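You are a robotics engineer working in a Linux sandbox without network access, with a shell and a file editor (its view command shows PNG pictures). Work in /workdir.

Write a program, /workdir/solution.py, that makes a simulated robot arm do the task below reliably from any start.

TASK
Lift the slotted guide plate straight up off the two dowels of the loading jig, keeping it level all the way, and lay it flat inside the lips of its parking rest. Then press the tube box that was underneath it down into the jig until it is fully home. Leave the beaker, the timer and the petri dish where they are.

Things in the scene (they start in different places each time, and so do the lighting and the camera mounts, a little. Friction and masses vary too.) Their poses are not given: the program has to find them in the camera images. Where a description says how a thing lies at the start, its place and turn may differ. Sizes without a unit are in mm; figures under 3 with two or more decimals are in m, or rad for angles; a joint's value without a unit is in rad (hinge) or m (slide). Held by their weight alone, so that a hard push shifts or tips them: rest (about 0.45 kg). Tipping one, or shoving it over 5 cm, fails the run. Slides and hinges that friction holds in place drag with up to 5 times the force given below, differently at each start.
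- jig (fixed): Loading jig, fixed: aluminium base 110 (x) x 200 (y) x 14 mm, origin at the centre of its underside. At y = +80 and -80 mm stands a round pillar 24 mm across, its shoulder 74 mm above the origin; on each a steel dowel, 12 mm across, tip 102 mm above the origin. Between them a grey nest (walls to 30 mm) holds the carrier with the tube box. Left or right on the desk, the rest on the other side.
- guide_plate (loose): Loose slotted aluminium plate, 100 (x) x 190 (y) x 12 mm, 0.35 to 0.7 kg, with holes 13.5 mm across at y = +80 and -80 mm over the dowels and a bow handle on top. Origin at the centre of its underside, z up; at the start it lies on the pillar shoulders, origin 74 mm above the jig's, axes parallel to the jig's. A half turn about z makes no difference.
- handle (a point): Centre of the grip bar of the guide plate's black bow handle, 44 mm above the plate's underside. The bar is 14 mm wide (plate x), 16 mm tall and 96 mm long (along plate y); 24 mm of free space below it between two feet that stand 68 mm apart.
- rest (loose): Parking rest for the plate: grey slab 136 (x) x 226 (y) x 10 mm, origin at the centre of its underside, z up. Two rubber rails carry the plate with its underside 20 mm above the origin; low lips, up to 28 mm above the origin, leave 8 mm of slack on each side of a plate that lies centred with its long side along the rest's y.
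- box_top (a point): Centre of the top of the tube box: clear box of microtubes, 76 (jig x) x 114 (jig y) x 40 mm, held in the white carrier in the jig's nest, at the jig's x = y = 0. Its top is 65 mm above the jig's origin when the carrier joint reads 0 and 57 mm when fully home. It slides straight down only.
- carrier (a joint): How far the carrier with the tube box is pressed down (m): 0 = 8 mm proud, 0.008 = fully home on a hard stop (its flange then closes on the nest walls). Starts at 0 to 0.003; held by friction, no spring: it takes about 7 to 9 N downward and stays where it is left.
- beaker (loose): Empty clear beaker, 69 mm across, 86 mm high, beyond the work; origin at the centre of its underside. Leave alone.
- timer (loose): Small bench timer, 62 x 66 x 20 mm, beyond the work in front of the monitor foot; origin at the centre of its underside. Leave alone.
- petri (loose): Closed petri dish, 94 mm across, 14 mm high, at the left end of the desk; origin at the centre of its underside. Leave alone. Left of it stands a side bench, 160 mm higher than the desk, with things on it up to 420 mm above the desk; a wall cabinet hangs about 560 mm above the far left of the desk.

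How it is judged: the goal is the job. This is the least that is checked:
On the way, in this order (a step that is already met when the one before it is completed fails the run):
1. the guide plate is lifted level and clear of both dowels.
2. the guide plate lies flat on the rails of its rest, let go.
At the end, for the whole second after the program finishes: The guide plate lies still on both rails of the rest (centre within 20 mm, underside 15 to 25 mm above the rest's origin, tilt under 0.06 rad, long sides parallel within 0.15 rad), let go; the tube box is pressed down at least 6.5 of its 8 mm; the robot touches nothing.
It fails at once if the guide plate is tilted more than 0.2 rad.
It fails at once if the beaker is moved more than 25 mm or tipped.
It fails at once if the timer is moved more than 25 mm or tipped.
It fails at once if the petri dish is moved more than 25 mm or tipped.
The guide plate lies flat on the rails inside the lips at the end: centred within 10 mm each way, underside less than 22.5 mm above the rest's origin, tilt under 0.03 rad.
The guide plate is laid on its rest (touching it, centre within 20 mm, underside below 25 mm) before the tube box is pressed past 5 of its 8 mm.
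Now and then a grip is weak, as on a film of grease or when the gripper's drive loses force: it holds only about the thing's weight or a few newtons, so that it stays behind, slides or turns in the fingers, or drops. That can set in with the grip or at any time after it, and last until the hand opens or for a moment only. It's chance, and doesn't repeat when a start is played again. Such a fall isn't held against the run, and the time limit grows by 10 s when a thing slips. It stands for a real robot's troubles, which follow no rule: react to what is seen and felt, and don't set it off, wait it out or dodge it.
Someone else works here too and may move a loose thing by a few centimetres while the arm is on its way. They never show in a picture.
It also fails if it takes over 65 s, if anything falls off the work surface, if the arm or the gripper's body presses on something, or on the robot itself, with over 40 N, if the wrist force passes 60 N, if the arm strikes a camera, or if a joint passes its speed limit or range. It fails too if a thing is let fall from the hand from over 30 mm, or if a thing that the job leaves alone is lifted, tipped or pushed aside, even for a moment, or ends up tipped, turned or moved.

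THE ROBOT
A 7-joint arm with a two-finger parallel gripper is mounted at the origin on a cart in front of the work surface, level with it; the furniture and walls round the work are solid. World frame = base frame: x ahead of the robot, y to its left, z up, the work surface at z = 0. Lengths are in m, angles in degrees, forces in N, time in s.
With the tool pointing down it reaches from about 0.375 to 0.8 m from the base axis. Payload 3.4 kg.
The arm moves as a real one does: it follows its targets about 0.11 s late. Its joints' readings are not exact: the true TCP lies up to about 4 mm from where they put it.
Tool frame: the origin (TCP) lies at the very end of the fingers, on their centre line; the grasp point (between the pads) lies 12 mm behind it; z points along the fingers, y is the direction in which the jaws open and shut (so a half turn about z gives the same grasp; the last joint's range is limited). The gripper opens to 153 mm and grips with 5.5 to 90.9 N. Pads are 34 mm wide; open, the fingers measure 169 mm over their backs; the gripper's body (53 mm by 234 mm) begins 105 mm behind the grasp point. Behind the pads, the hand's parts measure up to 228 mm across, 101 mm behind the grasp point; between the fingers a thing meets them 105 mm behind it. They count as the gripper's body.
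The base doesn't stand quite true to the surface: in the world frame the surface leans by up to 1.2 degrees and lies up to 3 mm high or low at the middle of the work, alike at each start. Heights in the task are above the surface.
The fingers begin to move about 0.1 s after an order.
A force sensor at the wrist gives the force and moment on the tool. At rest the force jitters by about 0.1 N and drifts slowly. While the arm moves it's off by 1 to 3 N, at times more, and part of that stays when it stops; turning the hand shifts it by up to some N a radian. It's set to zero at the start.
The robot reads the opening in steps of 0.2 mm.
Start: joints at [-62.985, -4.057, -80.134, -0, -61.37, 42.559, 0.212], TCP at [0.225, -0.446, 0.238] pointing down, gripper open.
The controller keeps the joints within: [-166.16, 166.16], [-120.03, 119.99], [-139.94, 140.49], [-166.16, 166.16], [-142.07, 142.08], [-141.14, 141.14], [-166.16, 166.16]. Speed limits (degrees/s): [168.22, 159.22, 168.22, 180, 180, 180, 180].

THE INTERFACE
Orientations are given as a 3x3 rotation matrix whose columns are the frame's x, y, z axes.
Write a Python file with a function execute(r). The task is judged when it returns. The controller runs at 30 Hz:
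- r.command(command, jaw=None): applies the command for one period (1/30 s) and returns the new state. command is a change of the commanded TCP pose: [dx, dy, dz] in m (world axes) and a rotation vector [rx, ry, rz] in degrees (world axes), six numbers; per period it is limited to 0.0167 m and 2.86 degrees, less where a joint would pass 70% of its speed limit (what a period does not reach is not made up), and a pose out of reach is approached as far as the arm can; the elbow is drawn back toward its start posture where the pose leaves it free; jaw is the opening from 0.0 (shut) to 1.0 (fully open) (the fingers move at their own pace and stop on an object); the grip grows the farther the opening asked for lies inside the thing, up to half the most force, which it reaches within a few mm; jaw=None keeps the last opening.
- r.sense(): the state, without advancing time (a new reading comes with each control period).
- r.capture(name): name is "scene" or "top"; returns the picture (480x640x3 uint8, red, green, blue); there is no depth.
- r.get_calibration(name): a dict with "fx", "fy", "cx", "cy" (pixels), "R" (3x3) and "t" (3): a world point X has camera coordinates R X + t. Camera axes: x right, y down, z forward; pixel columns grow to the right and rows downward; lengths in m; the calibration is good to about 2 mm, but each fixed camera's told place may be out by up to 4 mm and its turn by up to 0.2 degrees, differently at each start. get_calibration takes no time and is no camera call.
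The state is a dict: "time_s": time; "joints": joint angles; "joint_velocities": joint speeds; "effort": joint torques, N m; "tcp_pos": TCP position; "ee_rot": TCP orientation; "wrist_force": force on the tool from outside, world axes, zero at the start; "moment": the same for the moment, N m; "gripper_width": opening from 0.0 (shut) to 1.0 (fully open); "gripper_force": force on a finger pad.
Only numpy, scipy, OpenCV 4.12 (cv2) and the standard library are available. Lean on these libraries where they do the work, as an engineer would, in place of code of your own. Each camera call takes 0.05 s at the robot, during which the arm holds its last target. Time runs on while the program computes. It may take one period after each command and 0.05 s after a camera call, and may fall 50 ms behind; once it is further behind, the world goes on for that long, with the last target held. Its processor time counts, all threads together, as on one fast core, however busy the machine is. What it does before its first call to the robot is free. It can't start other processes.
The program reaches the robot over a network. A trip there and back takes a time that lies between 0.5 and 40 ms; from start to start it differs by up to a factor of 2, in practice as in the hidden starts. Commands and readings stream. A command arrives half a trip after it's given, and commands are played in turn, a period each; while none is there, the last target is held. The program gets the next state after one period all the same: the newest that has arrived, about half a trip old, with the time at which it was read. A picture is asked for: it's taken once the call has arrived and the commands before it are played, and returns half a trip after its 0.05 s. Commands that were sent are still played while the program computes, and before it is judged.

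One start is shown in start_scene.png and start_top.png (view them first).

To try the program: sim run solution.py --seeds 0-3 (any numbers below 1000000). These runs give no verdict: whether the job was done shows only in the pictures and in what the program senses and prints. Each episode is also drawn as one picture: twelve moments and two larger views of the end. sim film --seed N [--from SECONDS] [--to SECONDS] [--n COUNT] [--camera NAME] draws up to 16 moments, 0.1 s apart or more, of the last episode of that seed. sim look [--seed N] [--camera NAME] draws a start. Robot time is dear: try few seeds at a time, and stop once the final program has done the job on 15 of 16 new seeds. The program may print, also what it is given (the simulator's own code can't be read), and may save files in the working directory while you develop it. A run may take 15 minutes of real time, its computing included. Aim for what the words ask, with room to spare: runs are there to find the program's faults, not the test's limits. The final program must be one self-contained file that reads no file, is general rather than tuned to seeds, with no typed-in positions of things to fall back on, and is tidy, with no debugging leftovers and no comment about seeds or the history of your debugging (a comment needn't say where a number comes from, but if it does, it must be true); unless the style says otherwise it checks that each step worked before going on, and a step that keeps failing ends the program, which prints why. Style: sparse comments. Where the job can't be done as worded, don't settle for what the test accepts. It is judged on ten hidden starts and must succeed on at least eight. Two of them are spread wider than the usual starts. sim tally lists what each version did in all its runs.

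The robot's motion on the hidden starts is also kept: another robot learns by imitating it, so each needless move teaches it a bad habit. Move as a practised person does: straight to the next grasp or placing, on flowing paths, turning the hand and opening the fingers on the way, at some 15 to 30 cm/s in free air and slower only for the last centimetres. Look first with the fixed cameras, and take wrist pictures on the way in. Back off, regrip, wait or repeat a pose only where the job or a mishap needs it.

View /workdir/start_scene.png

View /workdir/start_top.png

```bash
cd /workdir; ls -la; sim --help; sim run --help; sim look --help; sim film --help; nproc; python3 -V
```

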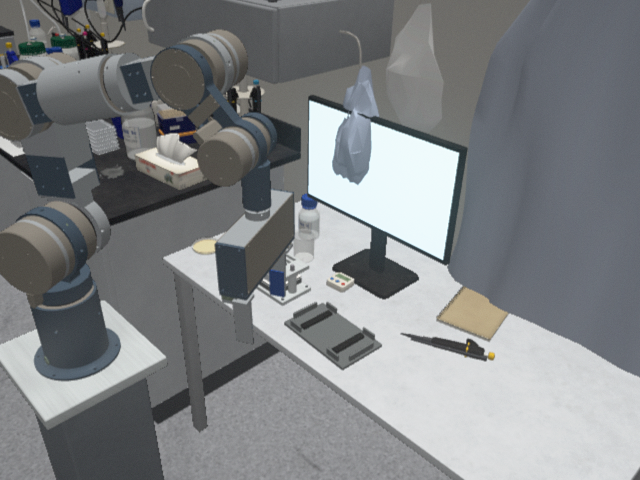

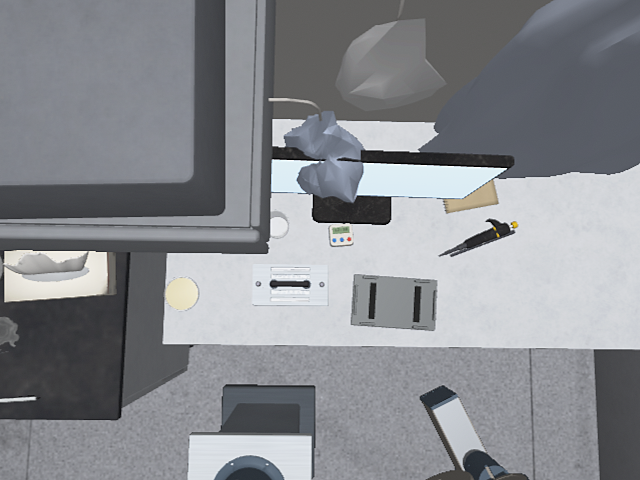

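```text
total 808
drwxr-xr-x  3 agent agent   4096 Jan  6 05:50 .
drwxr-xr-x 23 root  root    4096 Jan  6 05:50 ..
drwxr-xr-x  2 agent agent   4096 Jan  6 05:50 pics
-rw-r--r--  1 agent agent 458206 Jan  1  1970 start_scene.png
-rw-r--r--  1 agent agent 352415 Jan  1  1970 start_top.png
usage: sim [-h] {run,look,film,tally} ...

positional arguments:
  {run,look,film,tally}

options:
  -h, --help            show this help message and exit
usage: sim run [-h] [--seeds SEEDS] [--film] program

positional arguments:
  program

options:
  -h, --help     show this help message and exit
  --seeds SEEDS
  --film
usage: sim look [-h] [--seed SEED] [--camera CAMERA]

options:
  -h, --help       show this help message and exit
  --seed SEED
  --camera CAMERA
usage: sim film [-h] [--seed SEED] [--from START] [--to STOP] [--n N]
                [--camera CAMERA]

options:
  -h, --help       show this help message and exit
  --seed SEED
  --from START
  --to STOP
  --n N
  --camera CAMERA
4
Python 3.13.15
```

```bash
cd /workdir; mkdir -p data; cat > grab.py <<'E'
import numpy as np, pickle, time, os
def execute(r):
    s=r.sense()
    d=dict(s=s)
    for n in ("top","scene"):
        d[n]=r.capture(n); d[n+"_c"]=r.get_calibration(n)
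    d['top2']=r.capture('top')
    k=int(abs(d['top_c']['t'][0])*1e9)%1000000
    pickle.dump(d,open(f"/workdir/data/g{k}.pkl","wb"))
    print(k,s,d['top_c'],d['scene_c'])
E
time sim run grab.py --seeds 0-1; sim look --seed 2 --camera top; ls pics data
```

```text
seed 0: ran (1.47 s)
  peaks (forces smoothed over 0.04 s; joint_speed as a share of its limit): {'wrist_N': 0.03, 'joint_speed': 0.0}
  printed:
    122564 {'time_s': 0.0, 'joints': array([-6.29850126e+01, -4.03866255e+00, -8.01346218e+01,  5.03260991e-03,
           -6.13777552e+01,  4.25587872e+01,  2.12231234e-01]), 'joint_velocities': array([-0.0575948 , -0.02762919, -0.01071212,  0.00170981,  0.00849392,
            0.07124783, -0.00199315]), 'effort': array([-4.86687787e-01, -3.62131762e+01,  4.32113066e+01, -1.91902362e+00,
            3.38061305e+00, -4.52808110e-02,  2.35601474e-02]), 'tcp_pos': array([ 0.225433  , -0.44615205,  0.23830146]), 'ee_rot': array([[-4.50939286e-01,  8.92554608e-01, -1.81715077e-04],
           [ 8.92554446e-01,  4.50939315e-01,  5.44088335e-04],
           [ 5.67571023e-04,  8.31602049e-05, -9.99999835e-01]]), 'wrist_force': array([0., 0., 0.]), 'moment': array([-0.00171657, -0.00111034, -0.002582  ]), 'gripper_force': 0.0, 'gripper_width': 1.0003793328973183} {'fx': 517.1007083525066, 'fy': 517.1007083525066, 'cx': 321.0490680645533, 'cy': 240.71038749360955, 'R': array([[ 0.00407376, -0.99986084, -0.01617749],
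           [-0.9924826 , -0.00206381, -0.1223684 ],
           [ 0.12231799,  0.01655437, -0.99235289]]), 't': array([-0.14612256,  0.66182754,  1.33279408])} {'fx': 598.7478216275973, 'fy': 598.7478216275973, 'cx': 314.6320060898088, 'cy': 248.14409525704977, 'R': array([[ 0.70519961, -0.70788594, -0.03988736],
           [-0.37794424, -0.3277198 , -0.86588561],
           [ 0.59987637,  0.62569739, -0.49864929]]), 't': array([-0.56461617,  0.26339372,  1.4561175 ])}
seed 1: ran (1.47 s)
  peaks (forces smoothed over 0.04 s; joint_speed as a share of its limit): {'wrist_N': 0.03, 'joint_speed': 0.0}
  printed:
    470123 {'time_s': 0.0, 'joints': array([-6.29848634e+01, -4.03852575e+00, -8.01348299e+01,  4.88402742e-03,
           -6.13777130e+01,  4.25591821e+01,  2.11936190e-01]), 'joint_velocities': array([-0.0493743 , -0.00675207,  0.09654024,  0.05034187,  0.01555045,
            0.02857703,  0.0141123 ]), 'effort': array([-4.83249696e-01, -3.61875936e+01,  4.32236051e+01, -1.88857032e+00,
            3.40340176e+00, -3.54552744e-02,  2.31595917e-02]), 'tcp_pos': array([ 0.22543133, -0.44614868,  0.23829846]), 'ee_rot': array([[-4.50945647e-01,  8.92551392e-01, -1.89489509e-04],
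           [ 8.92551224e-01,  4.50945680e-01,  5.53791913e-04],
           [ 5.79737218e-04,  8.06009593e-05, -9.99999829e-01]]), 'wrist_force': array([0., 0., 0.]), 'moment': array([ 0.00254794, -0.00582958,  0.00172474]), 'gripper_force': 0.0, 'gripper_width': 1.0003793328973183} {'fx': 517.1007083525066, 'fy': 517.1007083525066, 'cx': 321.0490680645533, 'cy': 240.71038749360955, 'R': array([[-0.01930445, -0.99973896, -0.01222072],
           [-0.99503169,  0.02040472, -0.09744524],
           [ 0.09766916,  0.01027888, -0.99516586]]), 't': array([-0.15147012,  0.63408194,  1.34468441])} {'fx': 598.7478216275973, 'fy': 598.7478216275973, 'cx': 314.6320060898088, 'cy': 248.14409525704977, 'R': array([[ 0.71165638, -0.70235578, -0.0155421 ],
           [-0.35849416, -0.34403766, -0.86782488],
           [ 0.60417475,  0.62316486, -0.49662704]]), 't': array([-0.57647336,  0.26837286,  1.43490194])}
2 run
picture: /workdir/pics/look_1.png
data:
g122564.pkl
g470123.pkl

pics:
look_1.png

real	0m7.958s
user	0m0.034s
sys	0m0.008s
```

```bash
cd /workdir; sed -i 's/print(k,s.*/print("id",k)/' grab.py; sim run grab.py --seeds 2-15 | grep -E "seed|id" | paste - - | tee ids.txt; cd data; mv g122564.pkl s0.pkl; mv g470123.pkl s1.pkl; awk '{gsub(":","",$2); print "mv g"$NF".pkl s"$2".pkl"}' ../ids.txt | sh; ls; ls ../pics; file ../pics/look_1.png
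```

View /workdir/pics/look_1.png

```text
seed 2: ran (1.47 s)	    id 934876
seed 3: ran (1.47 s)	    id 303914
seed 4: ran (1.47 s)	    id 240834
seed 5: ran (1.47 s)	    id 419480
seed 6: ran (1.47 s)	    id 899161
seed 7: ran (1.47 s)	    id 226074
seed 8: ran (1.47 s)	    id 347683
seed 9: ran (1.47 s)	    id 841749
seed 10: ran (1.47 s)	    id 486328
seed 11: ran (1.46 s)	    id 69276
seed 12: ran (1.47 s)	    id 880742
seed 13: ran (1.47 s)	    id 239994
seed 14: ran (1.47 s)	    id 612085
seed 15: ran (1.47 s)	    id 859725
s0.pkl
s1.pkl
s10.pkl
s11.pkl
s12.pkl
s13.pkl
s14.pkl
s15.pkl
s2.pkl
s3.pkl
s4.pkl
s5.pkl
s6.pkl
s7.pkl
s8.pkl
s9.pkl
look_1.png
bash: file: command not found
```

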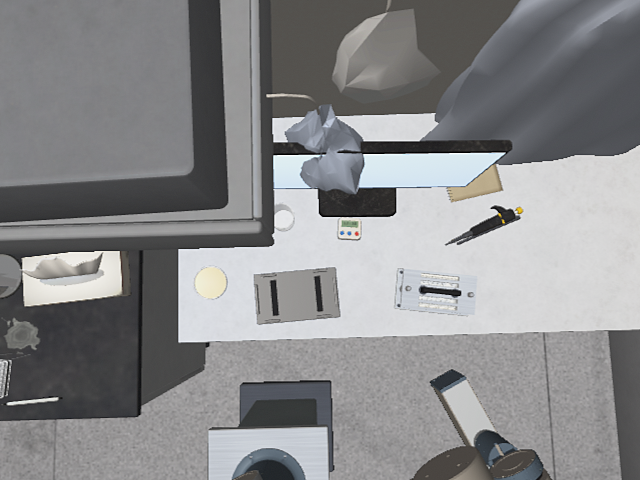

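```bash
cd /workdir; cat > mont.py <<'E'
import pickle,cv2,numpy as np
D=[pickle.load(open(f'data/s{i}.pkl','rb')) for i in range(16)]
t=[cv2.resize(d['top'][220:350,200:520],None,fx=2,fy=2,interpolation=cv2.INTER_CUBIC) for d in D]
cv2.imwrite('pics/m_top.png',np.vstack([np.hstack(t[i:i+3]) for i in range(0,15,3)])[...,::-1])
t=[cv2.resize(d['scene'][220:400,190:450],None,fx=2,fy=2,interpolation=cv2.INTER_CUBIC) for d in D]
cv2.imwrite('pics/m_scene.png',np.vstack([np.hstack(t[i:i+4]) for i in range(0,16,4)])[...,::-1])
a=cv2.resize(D[0]['top'][250:340,240:450],None,fx=8,fy=8,interpolation=cv2.INTER_CUBIC)
b=cv2.resize(D[2]['top'][250:340,280:490],None,fx=8,fy=8,interpolation=cv2.INTER_CUBIC)
cv2.imwrite('pics/z.png',np.vstack([a,b])[...,::-1])
for d in D:
    print([(-d[n]['R'].T@d[n]['t']).round(3) for n in('top_c','scene_c')], (d['top'].astype(float)-d['top2']).std())
E
python3 mont.py
```

View /workdir/pics/m_top.png

View /workdir/pics/m_scene.png

View /workdir/pics/z.png

```text
[array([ 0.494, -0.167,  1.401]), array([-0.376, -1.224,  0.932])] 0.8555728079245355
[array([ 0.497, -0.178,  1.398]), array([-0.36 , -1.207,  0.937])] 0.8865830531641045
[array([ 0.481, -0.185,  1.425]), array([-0.38 , -1.227,  0.942])] 0.8650556402122471
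[array([ 0.497, -0.186,  1.42 ]), array([-0.371, -1.215,  0.947])] 0.9130169923465449
[array([ 0.498, -0.179,  1.396]), array([-0.365, -1.204,  0.956])] 0.8916625231114784
[array([ 0.471, -0.179,  1.426]), array([-0.372, -1.198,  0.935])] 0.9057326661954028
[array([ 0.48 , -0.198,  1.422]), array([-0.359, -1.198,  0.958])] 0.8960986718683942
[array([ 0.498, -0.167,  1.393]), array([-0.388, -1.219,  0.931])] 0.936957129213427
[array([ 0.471, -0.171,  1.416]), array([-0.392, -1.209,  0.954])] 0.8986377131988916
[array([ 0.466, -0.185,  1.423]), array([-0.377, -1.194,  0.933])] 0.9045078534667484
[array([ 0.485, -0.182,  1.428]), array([-0.389, -1.205,  0.931])] 0.8420152422707289
[array([ 0.474, -0.181,  1.395]), array([-0.388, -1.202,  0.954])] 0.8697930396763973
[array([ 0.478, -0.188,  1.427]), array([-0.36 , -1.211,  0.949])] 0.8977247447852217
[array([ 0.497, -0.195,  1.403]), array([-0.369, -1.21 ,  0.935])] 0.8589517363945701
[array([ 0.472, -0.185,  1.395]), array([-0.37 , -1.21 ,  0.932])] 0.8419500386299663
[array([ 0.475, -0.195,  1.393]), array([-0.394, -1.211,  0.93 ])] 0.8655609215783752
```

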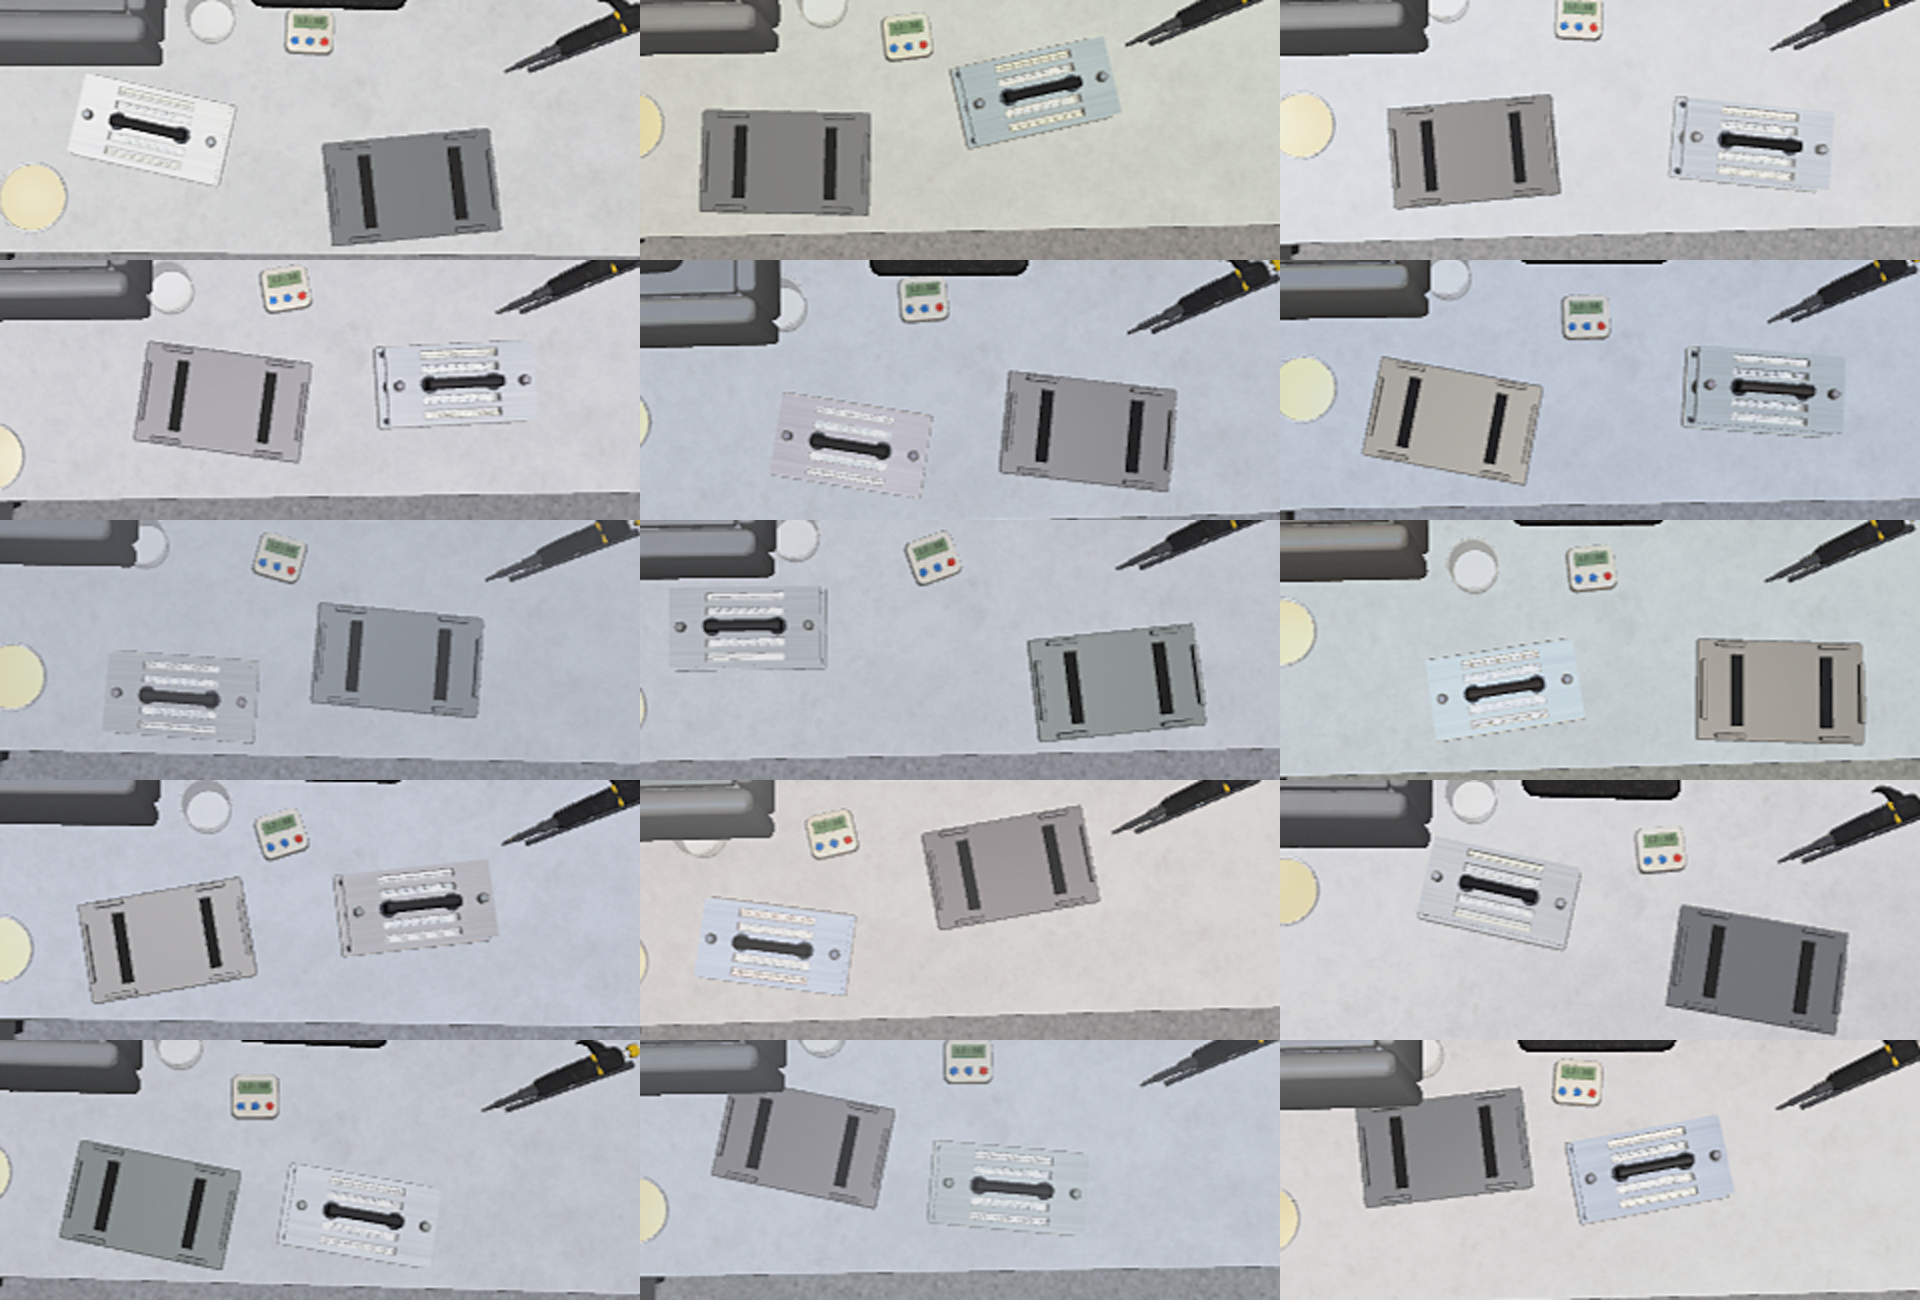

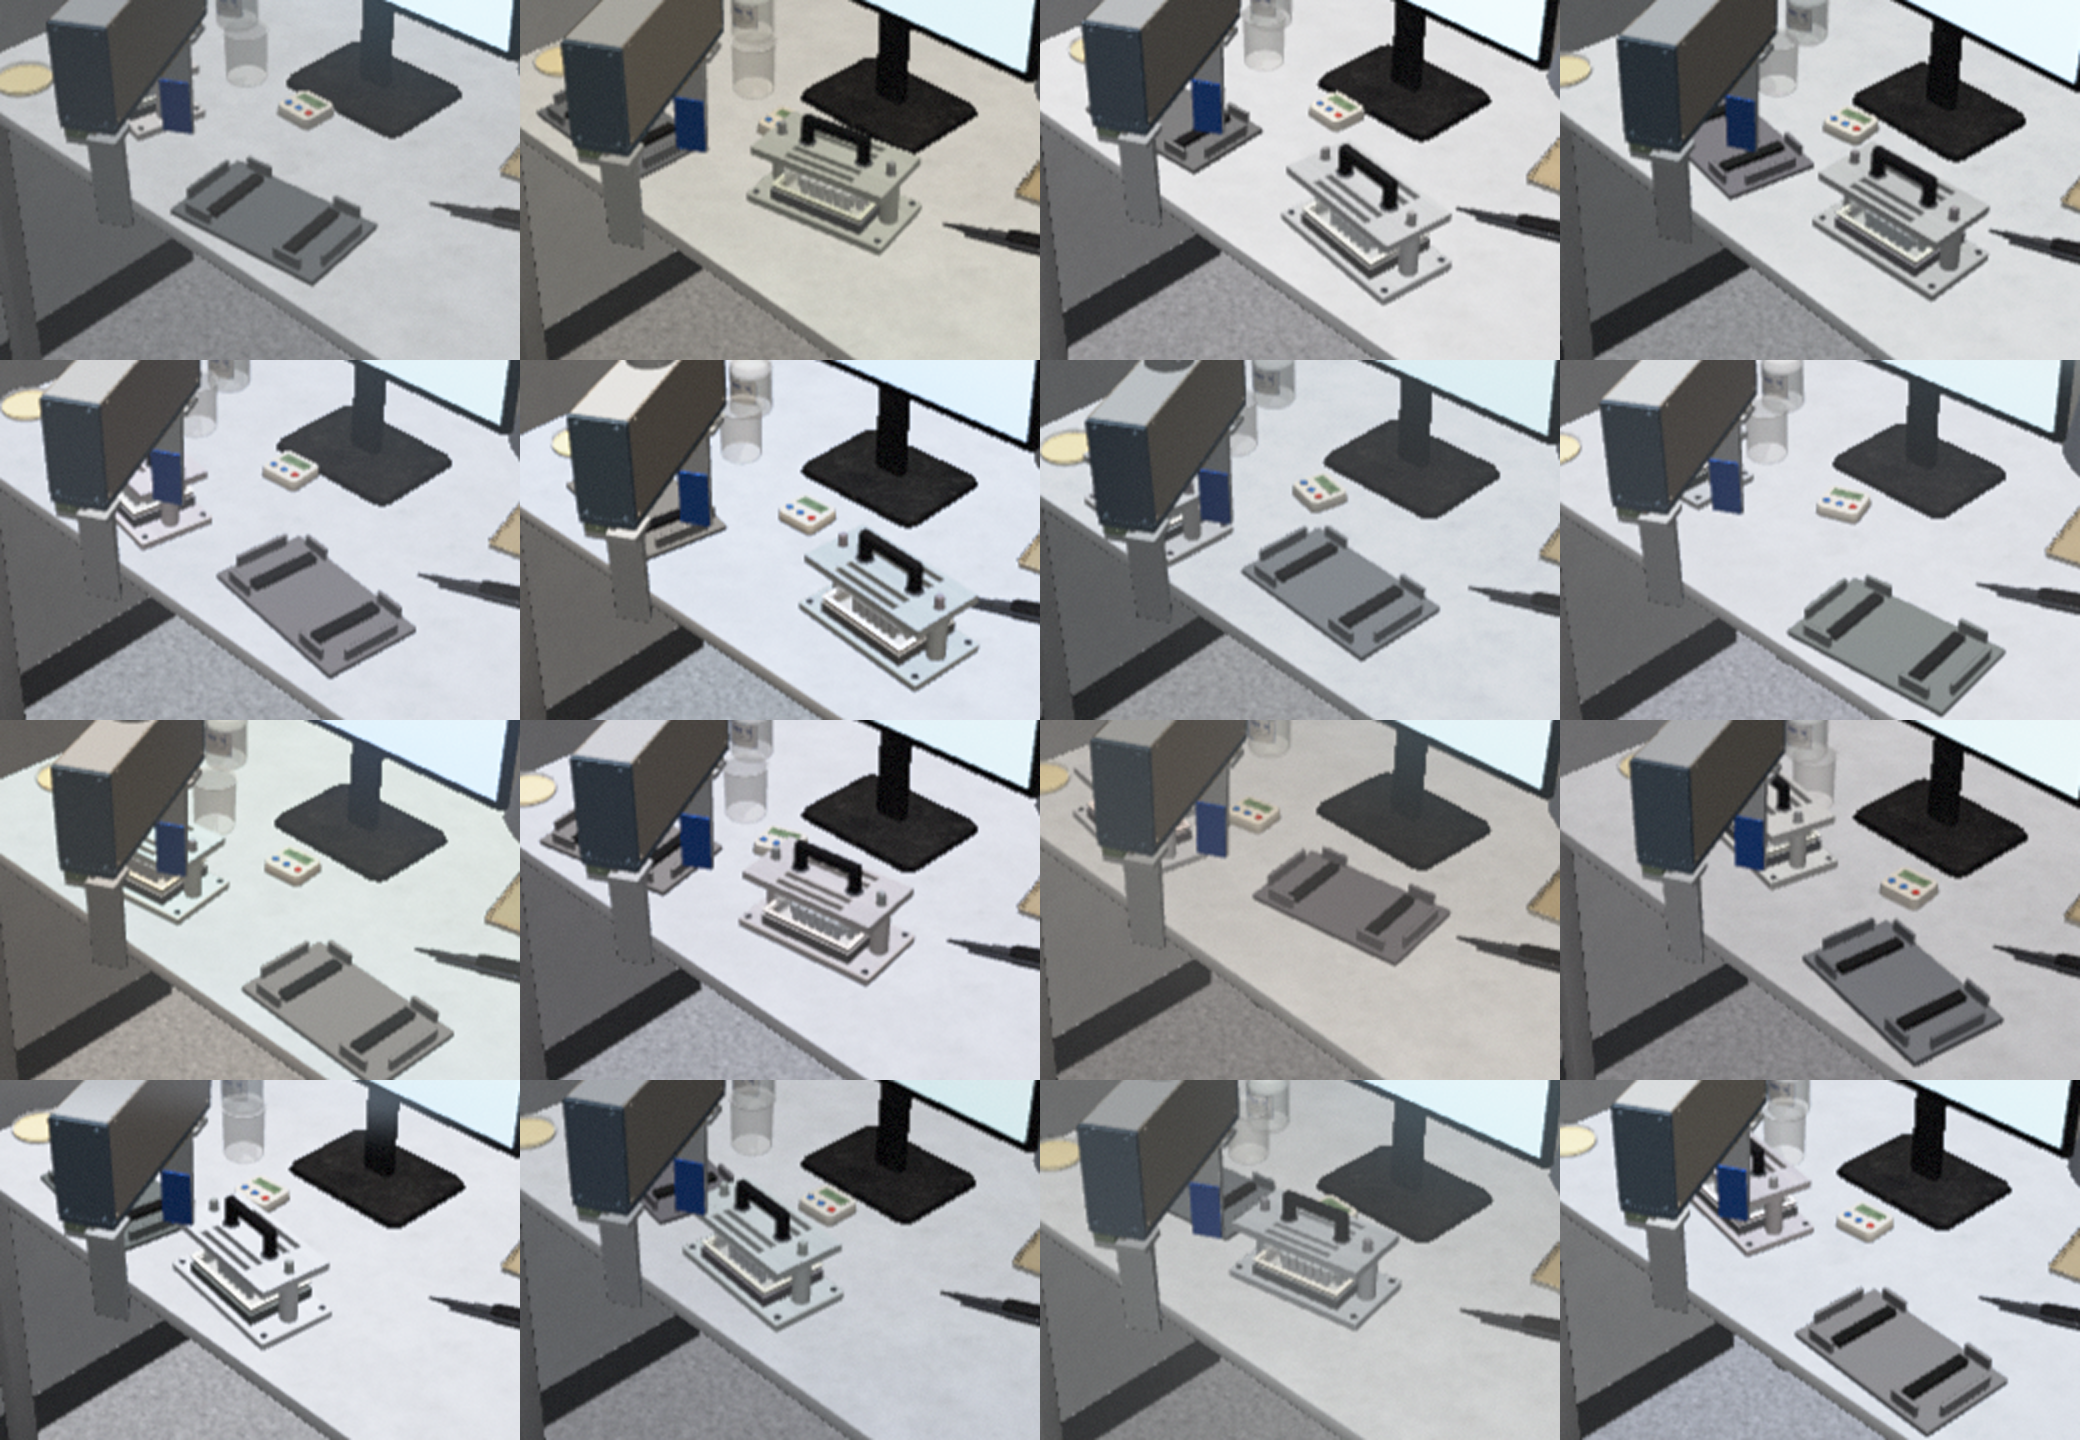

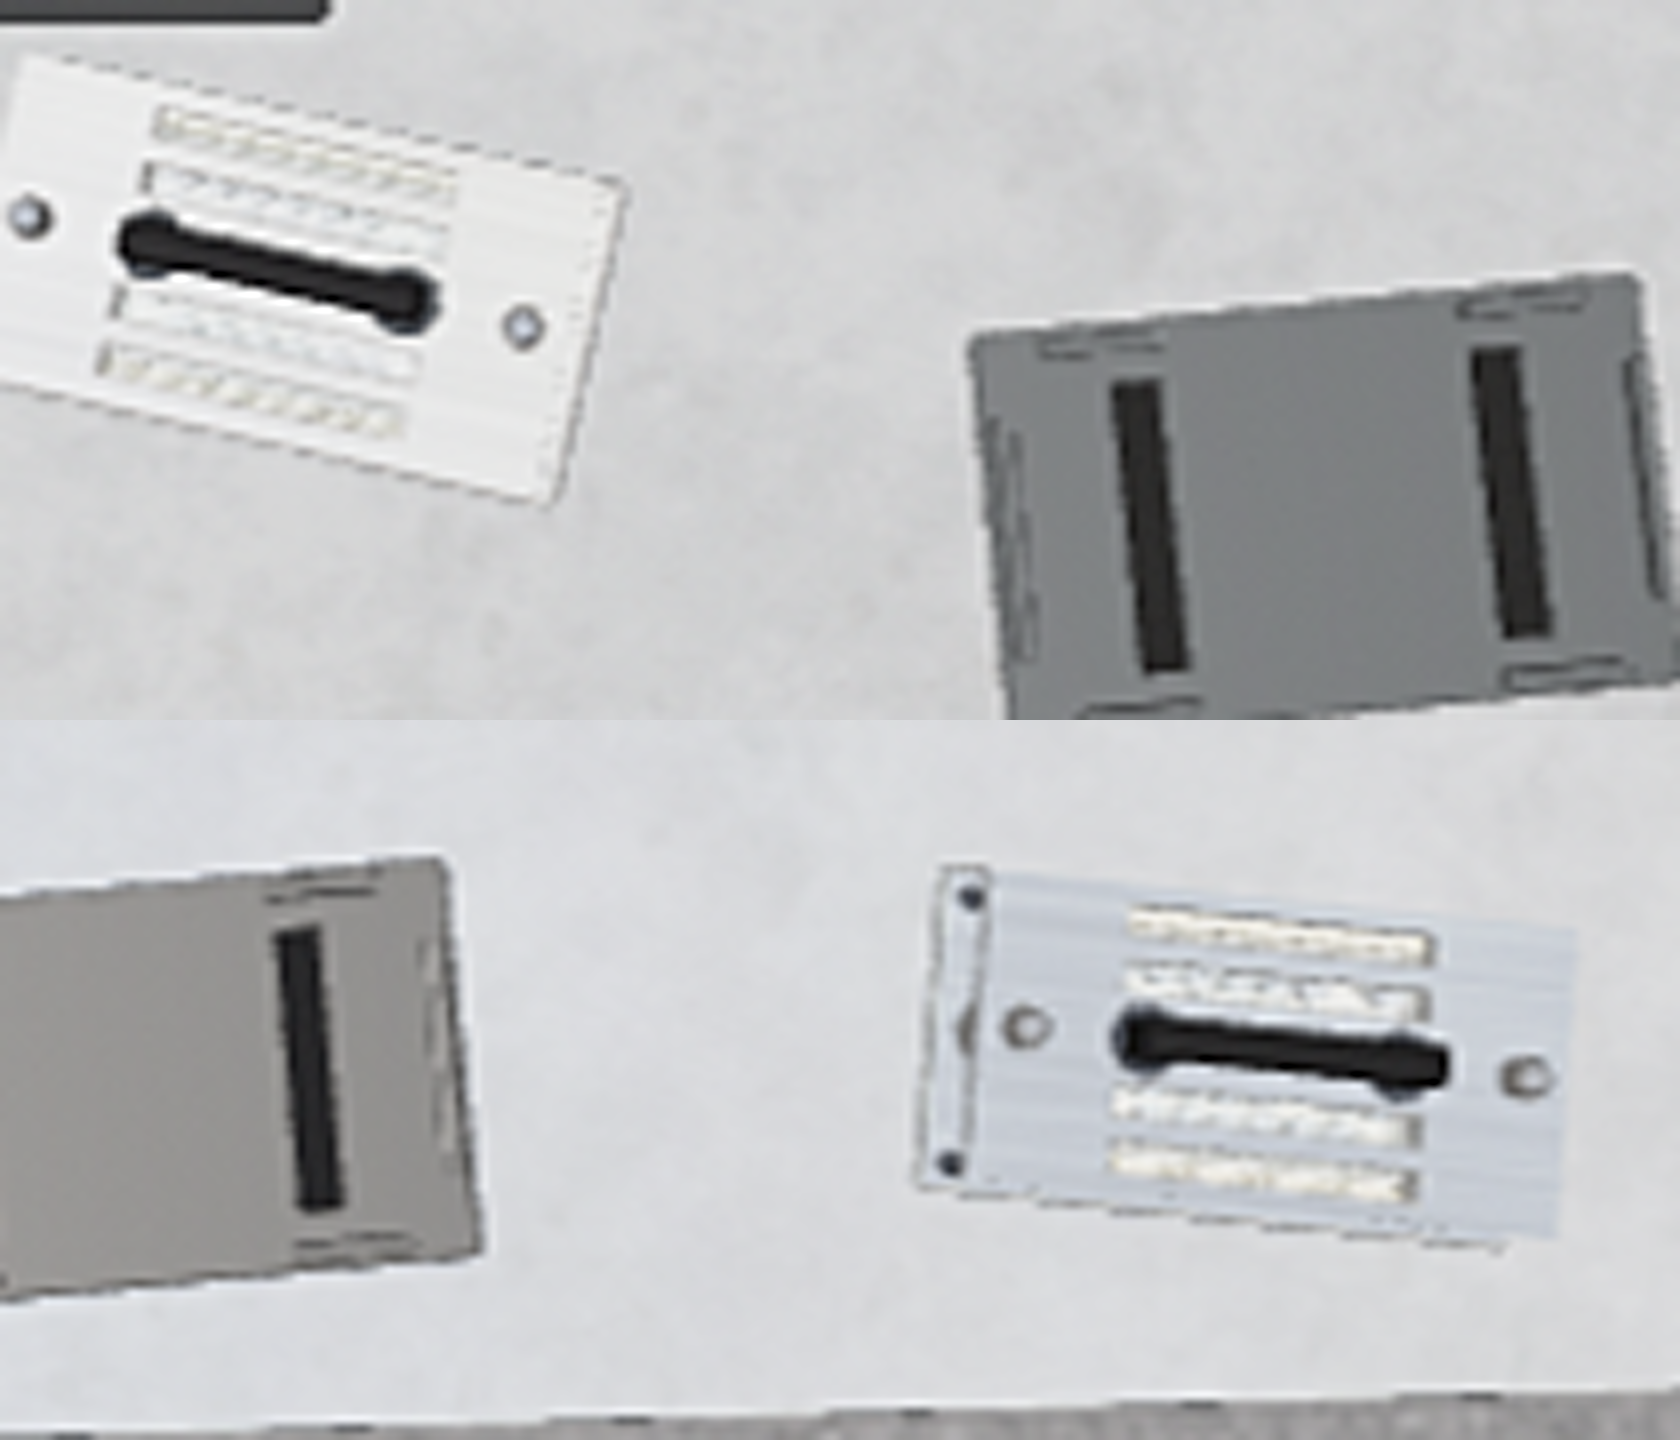

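```bash
cd /workdir; cat > geo.py <<'E'
import pickle,cv2,numpy as np
D=[pickle.load(open(f'data/s{i}.pkl','rb')) for i in range(16)]
def proj(c,X):
    p=X@c['R'].T+c['t']; return np.stack([c['fx']*p[...,0]/p[...,2]+c['cx'],c['fy']*p[...,1]/p[...,2]+c['cy']],-1)
def back(c,uv,z):
    d=np.c_[(uv[:,0]-c['cx'])/c['fx'],(uv[:,1]-c['cy'])/c['fy'],np.ones(len(uv))]@c['R']; o=-c['R'].T@c['t']
    return o+d*((z-o[2])/d[:,2])[:,None]
def rect(img,c,p,a,z):
    u,v=np.meshgrid(np.arange(130,-130.1,-.25),np.arange(80,-80.1,-.25))
    X=np.stack([p[0]+(v*np.cos(a)-u*np.sin(a))/1e3,p[1]+(v*np.sin(a)+u*np.cos(a))/1e3,z+0*u],-1)
    return cv2.remap(img.astype('f'),proj(c,X).astype('f'),None,cv2.INTER_CUBIC)
if __name__=="__main__":
  A=[];B=[]
  for i,d in enumerate(D):
    g=d['top'].mean(2).astype('f');c=d['top_c']
    k=1-g/cv2.morphologyEx(g,cv2.MORPH_CLOSE,np.ones((13,13)))
    n,l,st,ce=cv2.connectedComponentsWithStats((k>.33).astype('u1'))
    R=[];H=[]
    for j in range(1,n):
        P=back(c,ce[j:j+1],.02)[0]
        if 150<st[j,4]<450 and .38<P[0]<.62 and -.6<P[1]<.1:
            uv=np.argwhere(l==j)[:,::-1]
            if st[j,3]>st[j,2]: R.append(back(c,uv,.02))
            elif st[j,2]<55: H.append(back(c,uv,.118))
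    if len(R)==2:
        a,b=sorted([x.mean(0) for x in R],key=lambda p:p[1]); e=b-a; an=np.arctan2(-e[0],e[1]); A.append(rect(d['top'],c,(a+b)/2,an,.02))
        print(i,'rest',((a+b)/2).round(3),np.degrees(an).round(1),np.linalg.norm(e).round(4),end=' ')
    if len(H)==1:
        m=H[0].mean(0);e=np.linalg.svd(H[0]-m)[2][0];e*=np.sign(e[1]);an=np.arctan2(-e[0],e[1]);print('jig',m.round(3),np.degrees(an).round(1),end='')
        if m[1]>-.2:B.append(rect(d['top'],c,back(c,proj(c,m[None]),.086)[0],an,.086))
    print()
  cv2.imwrite('pics/z.png',np.vstack([np.mean(A,0),np.mean(B,0)])[...,::-1])
E
python3 geo.py
```

View /workdir/pics/z.png

```text
0 rest [ 0.472 -0.368  0.02 ] 5.7 0.1192 jig [ 0.546 -0.03   0.118] -12.2
1 rest [ 0.474 -0.031  0.02 ] -2.6 0.12 jig [ 0.559 -0.358  0.118] 11.4
2 rest [ 0.501 -0.084  0.02 ] 3.7 0.1201 jig [ 0.5   -0.451  0.118] -7.4
3 rest [ 0.51  -0.126  0.02 ] -8.5 0.1199 jig [ 0.53  -0.431  0.118] 2.5
4 rest [ 0.493 -0.431  0.02 ] -8.3 0.1185 jig [ 0.484 -0.12   0.118] -10.7
5 rest [ 0.498 -0.06   0.02 ] -12.0 0.1201 jig [ 0.528 -0.472  0.118] -5.4
6 rest [ 0.514 -0.376  0.02 ] -3.9 0.119 jig [ 0.458 -0.09   0.118] -2.9
7 rest [ 0.473 -0.49   0.02 ] 5.1 0.1185 jig [ 0.552 -0.01   0.118] -0.1
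8 rest [ 0.476 -0.509  0.02 ] -3.2 0.119 jig [ 0.488 -0.142  0.118] 7.2
9 rest [ 0.493 -0.039  0.02 ] 10.4 0.1202 jig [ 0.539 -0.368  0.118] 7.0
10 rest [ 0.582 -0.351  0.02 ] 8.7 0.1191 jig [ 0.483 -0.035  0.118] -9.1
11 rest [ 0.476 -0.465  0.02 ] -9.3 0.1187 jig [ 0.572 -0.127  0.118] -12.0
12 rest [ 0.485 -0.042  0.02 ] -9.7 0.12 jig [ 0.477 -0.32   0.118] -8.1
13 rest [ 0.563 -0.039  0.02 ] -12.8 0.1203 jig [ 0.498 -0.308  0.118] -5.9
14 rest [ 0.584 -0.044  0.02 ] 5.2 0.1201 jig [ 0.545 -0.312  0.118] 9.2
15 rest [ 0.471 -0.495  0.02 ] -4.3 0.1186 jig [ 0.551 -0.136  0.118] -11.6
[ WARN:0@2.318] global loadsave.cpp:1063 imwrite_ Unsupported depth image for selected encoder is fallbacked to CV_8U.
```

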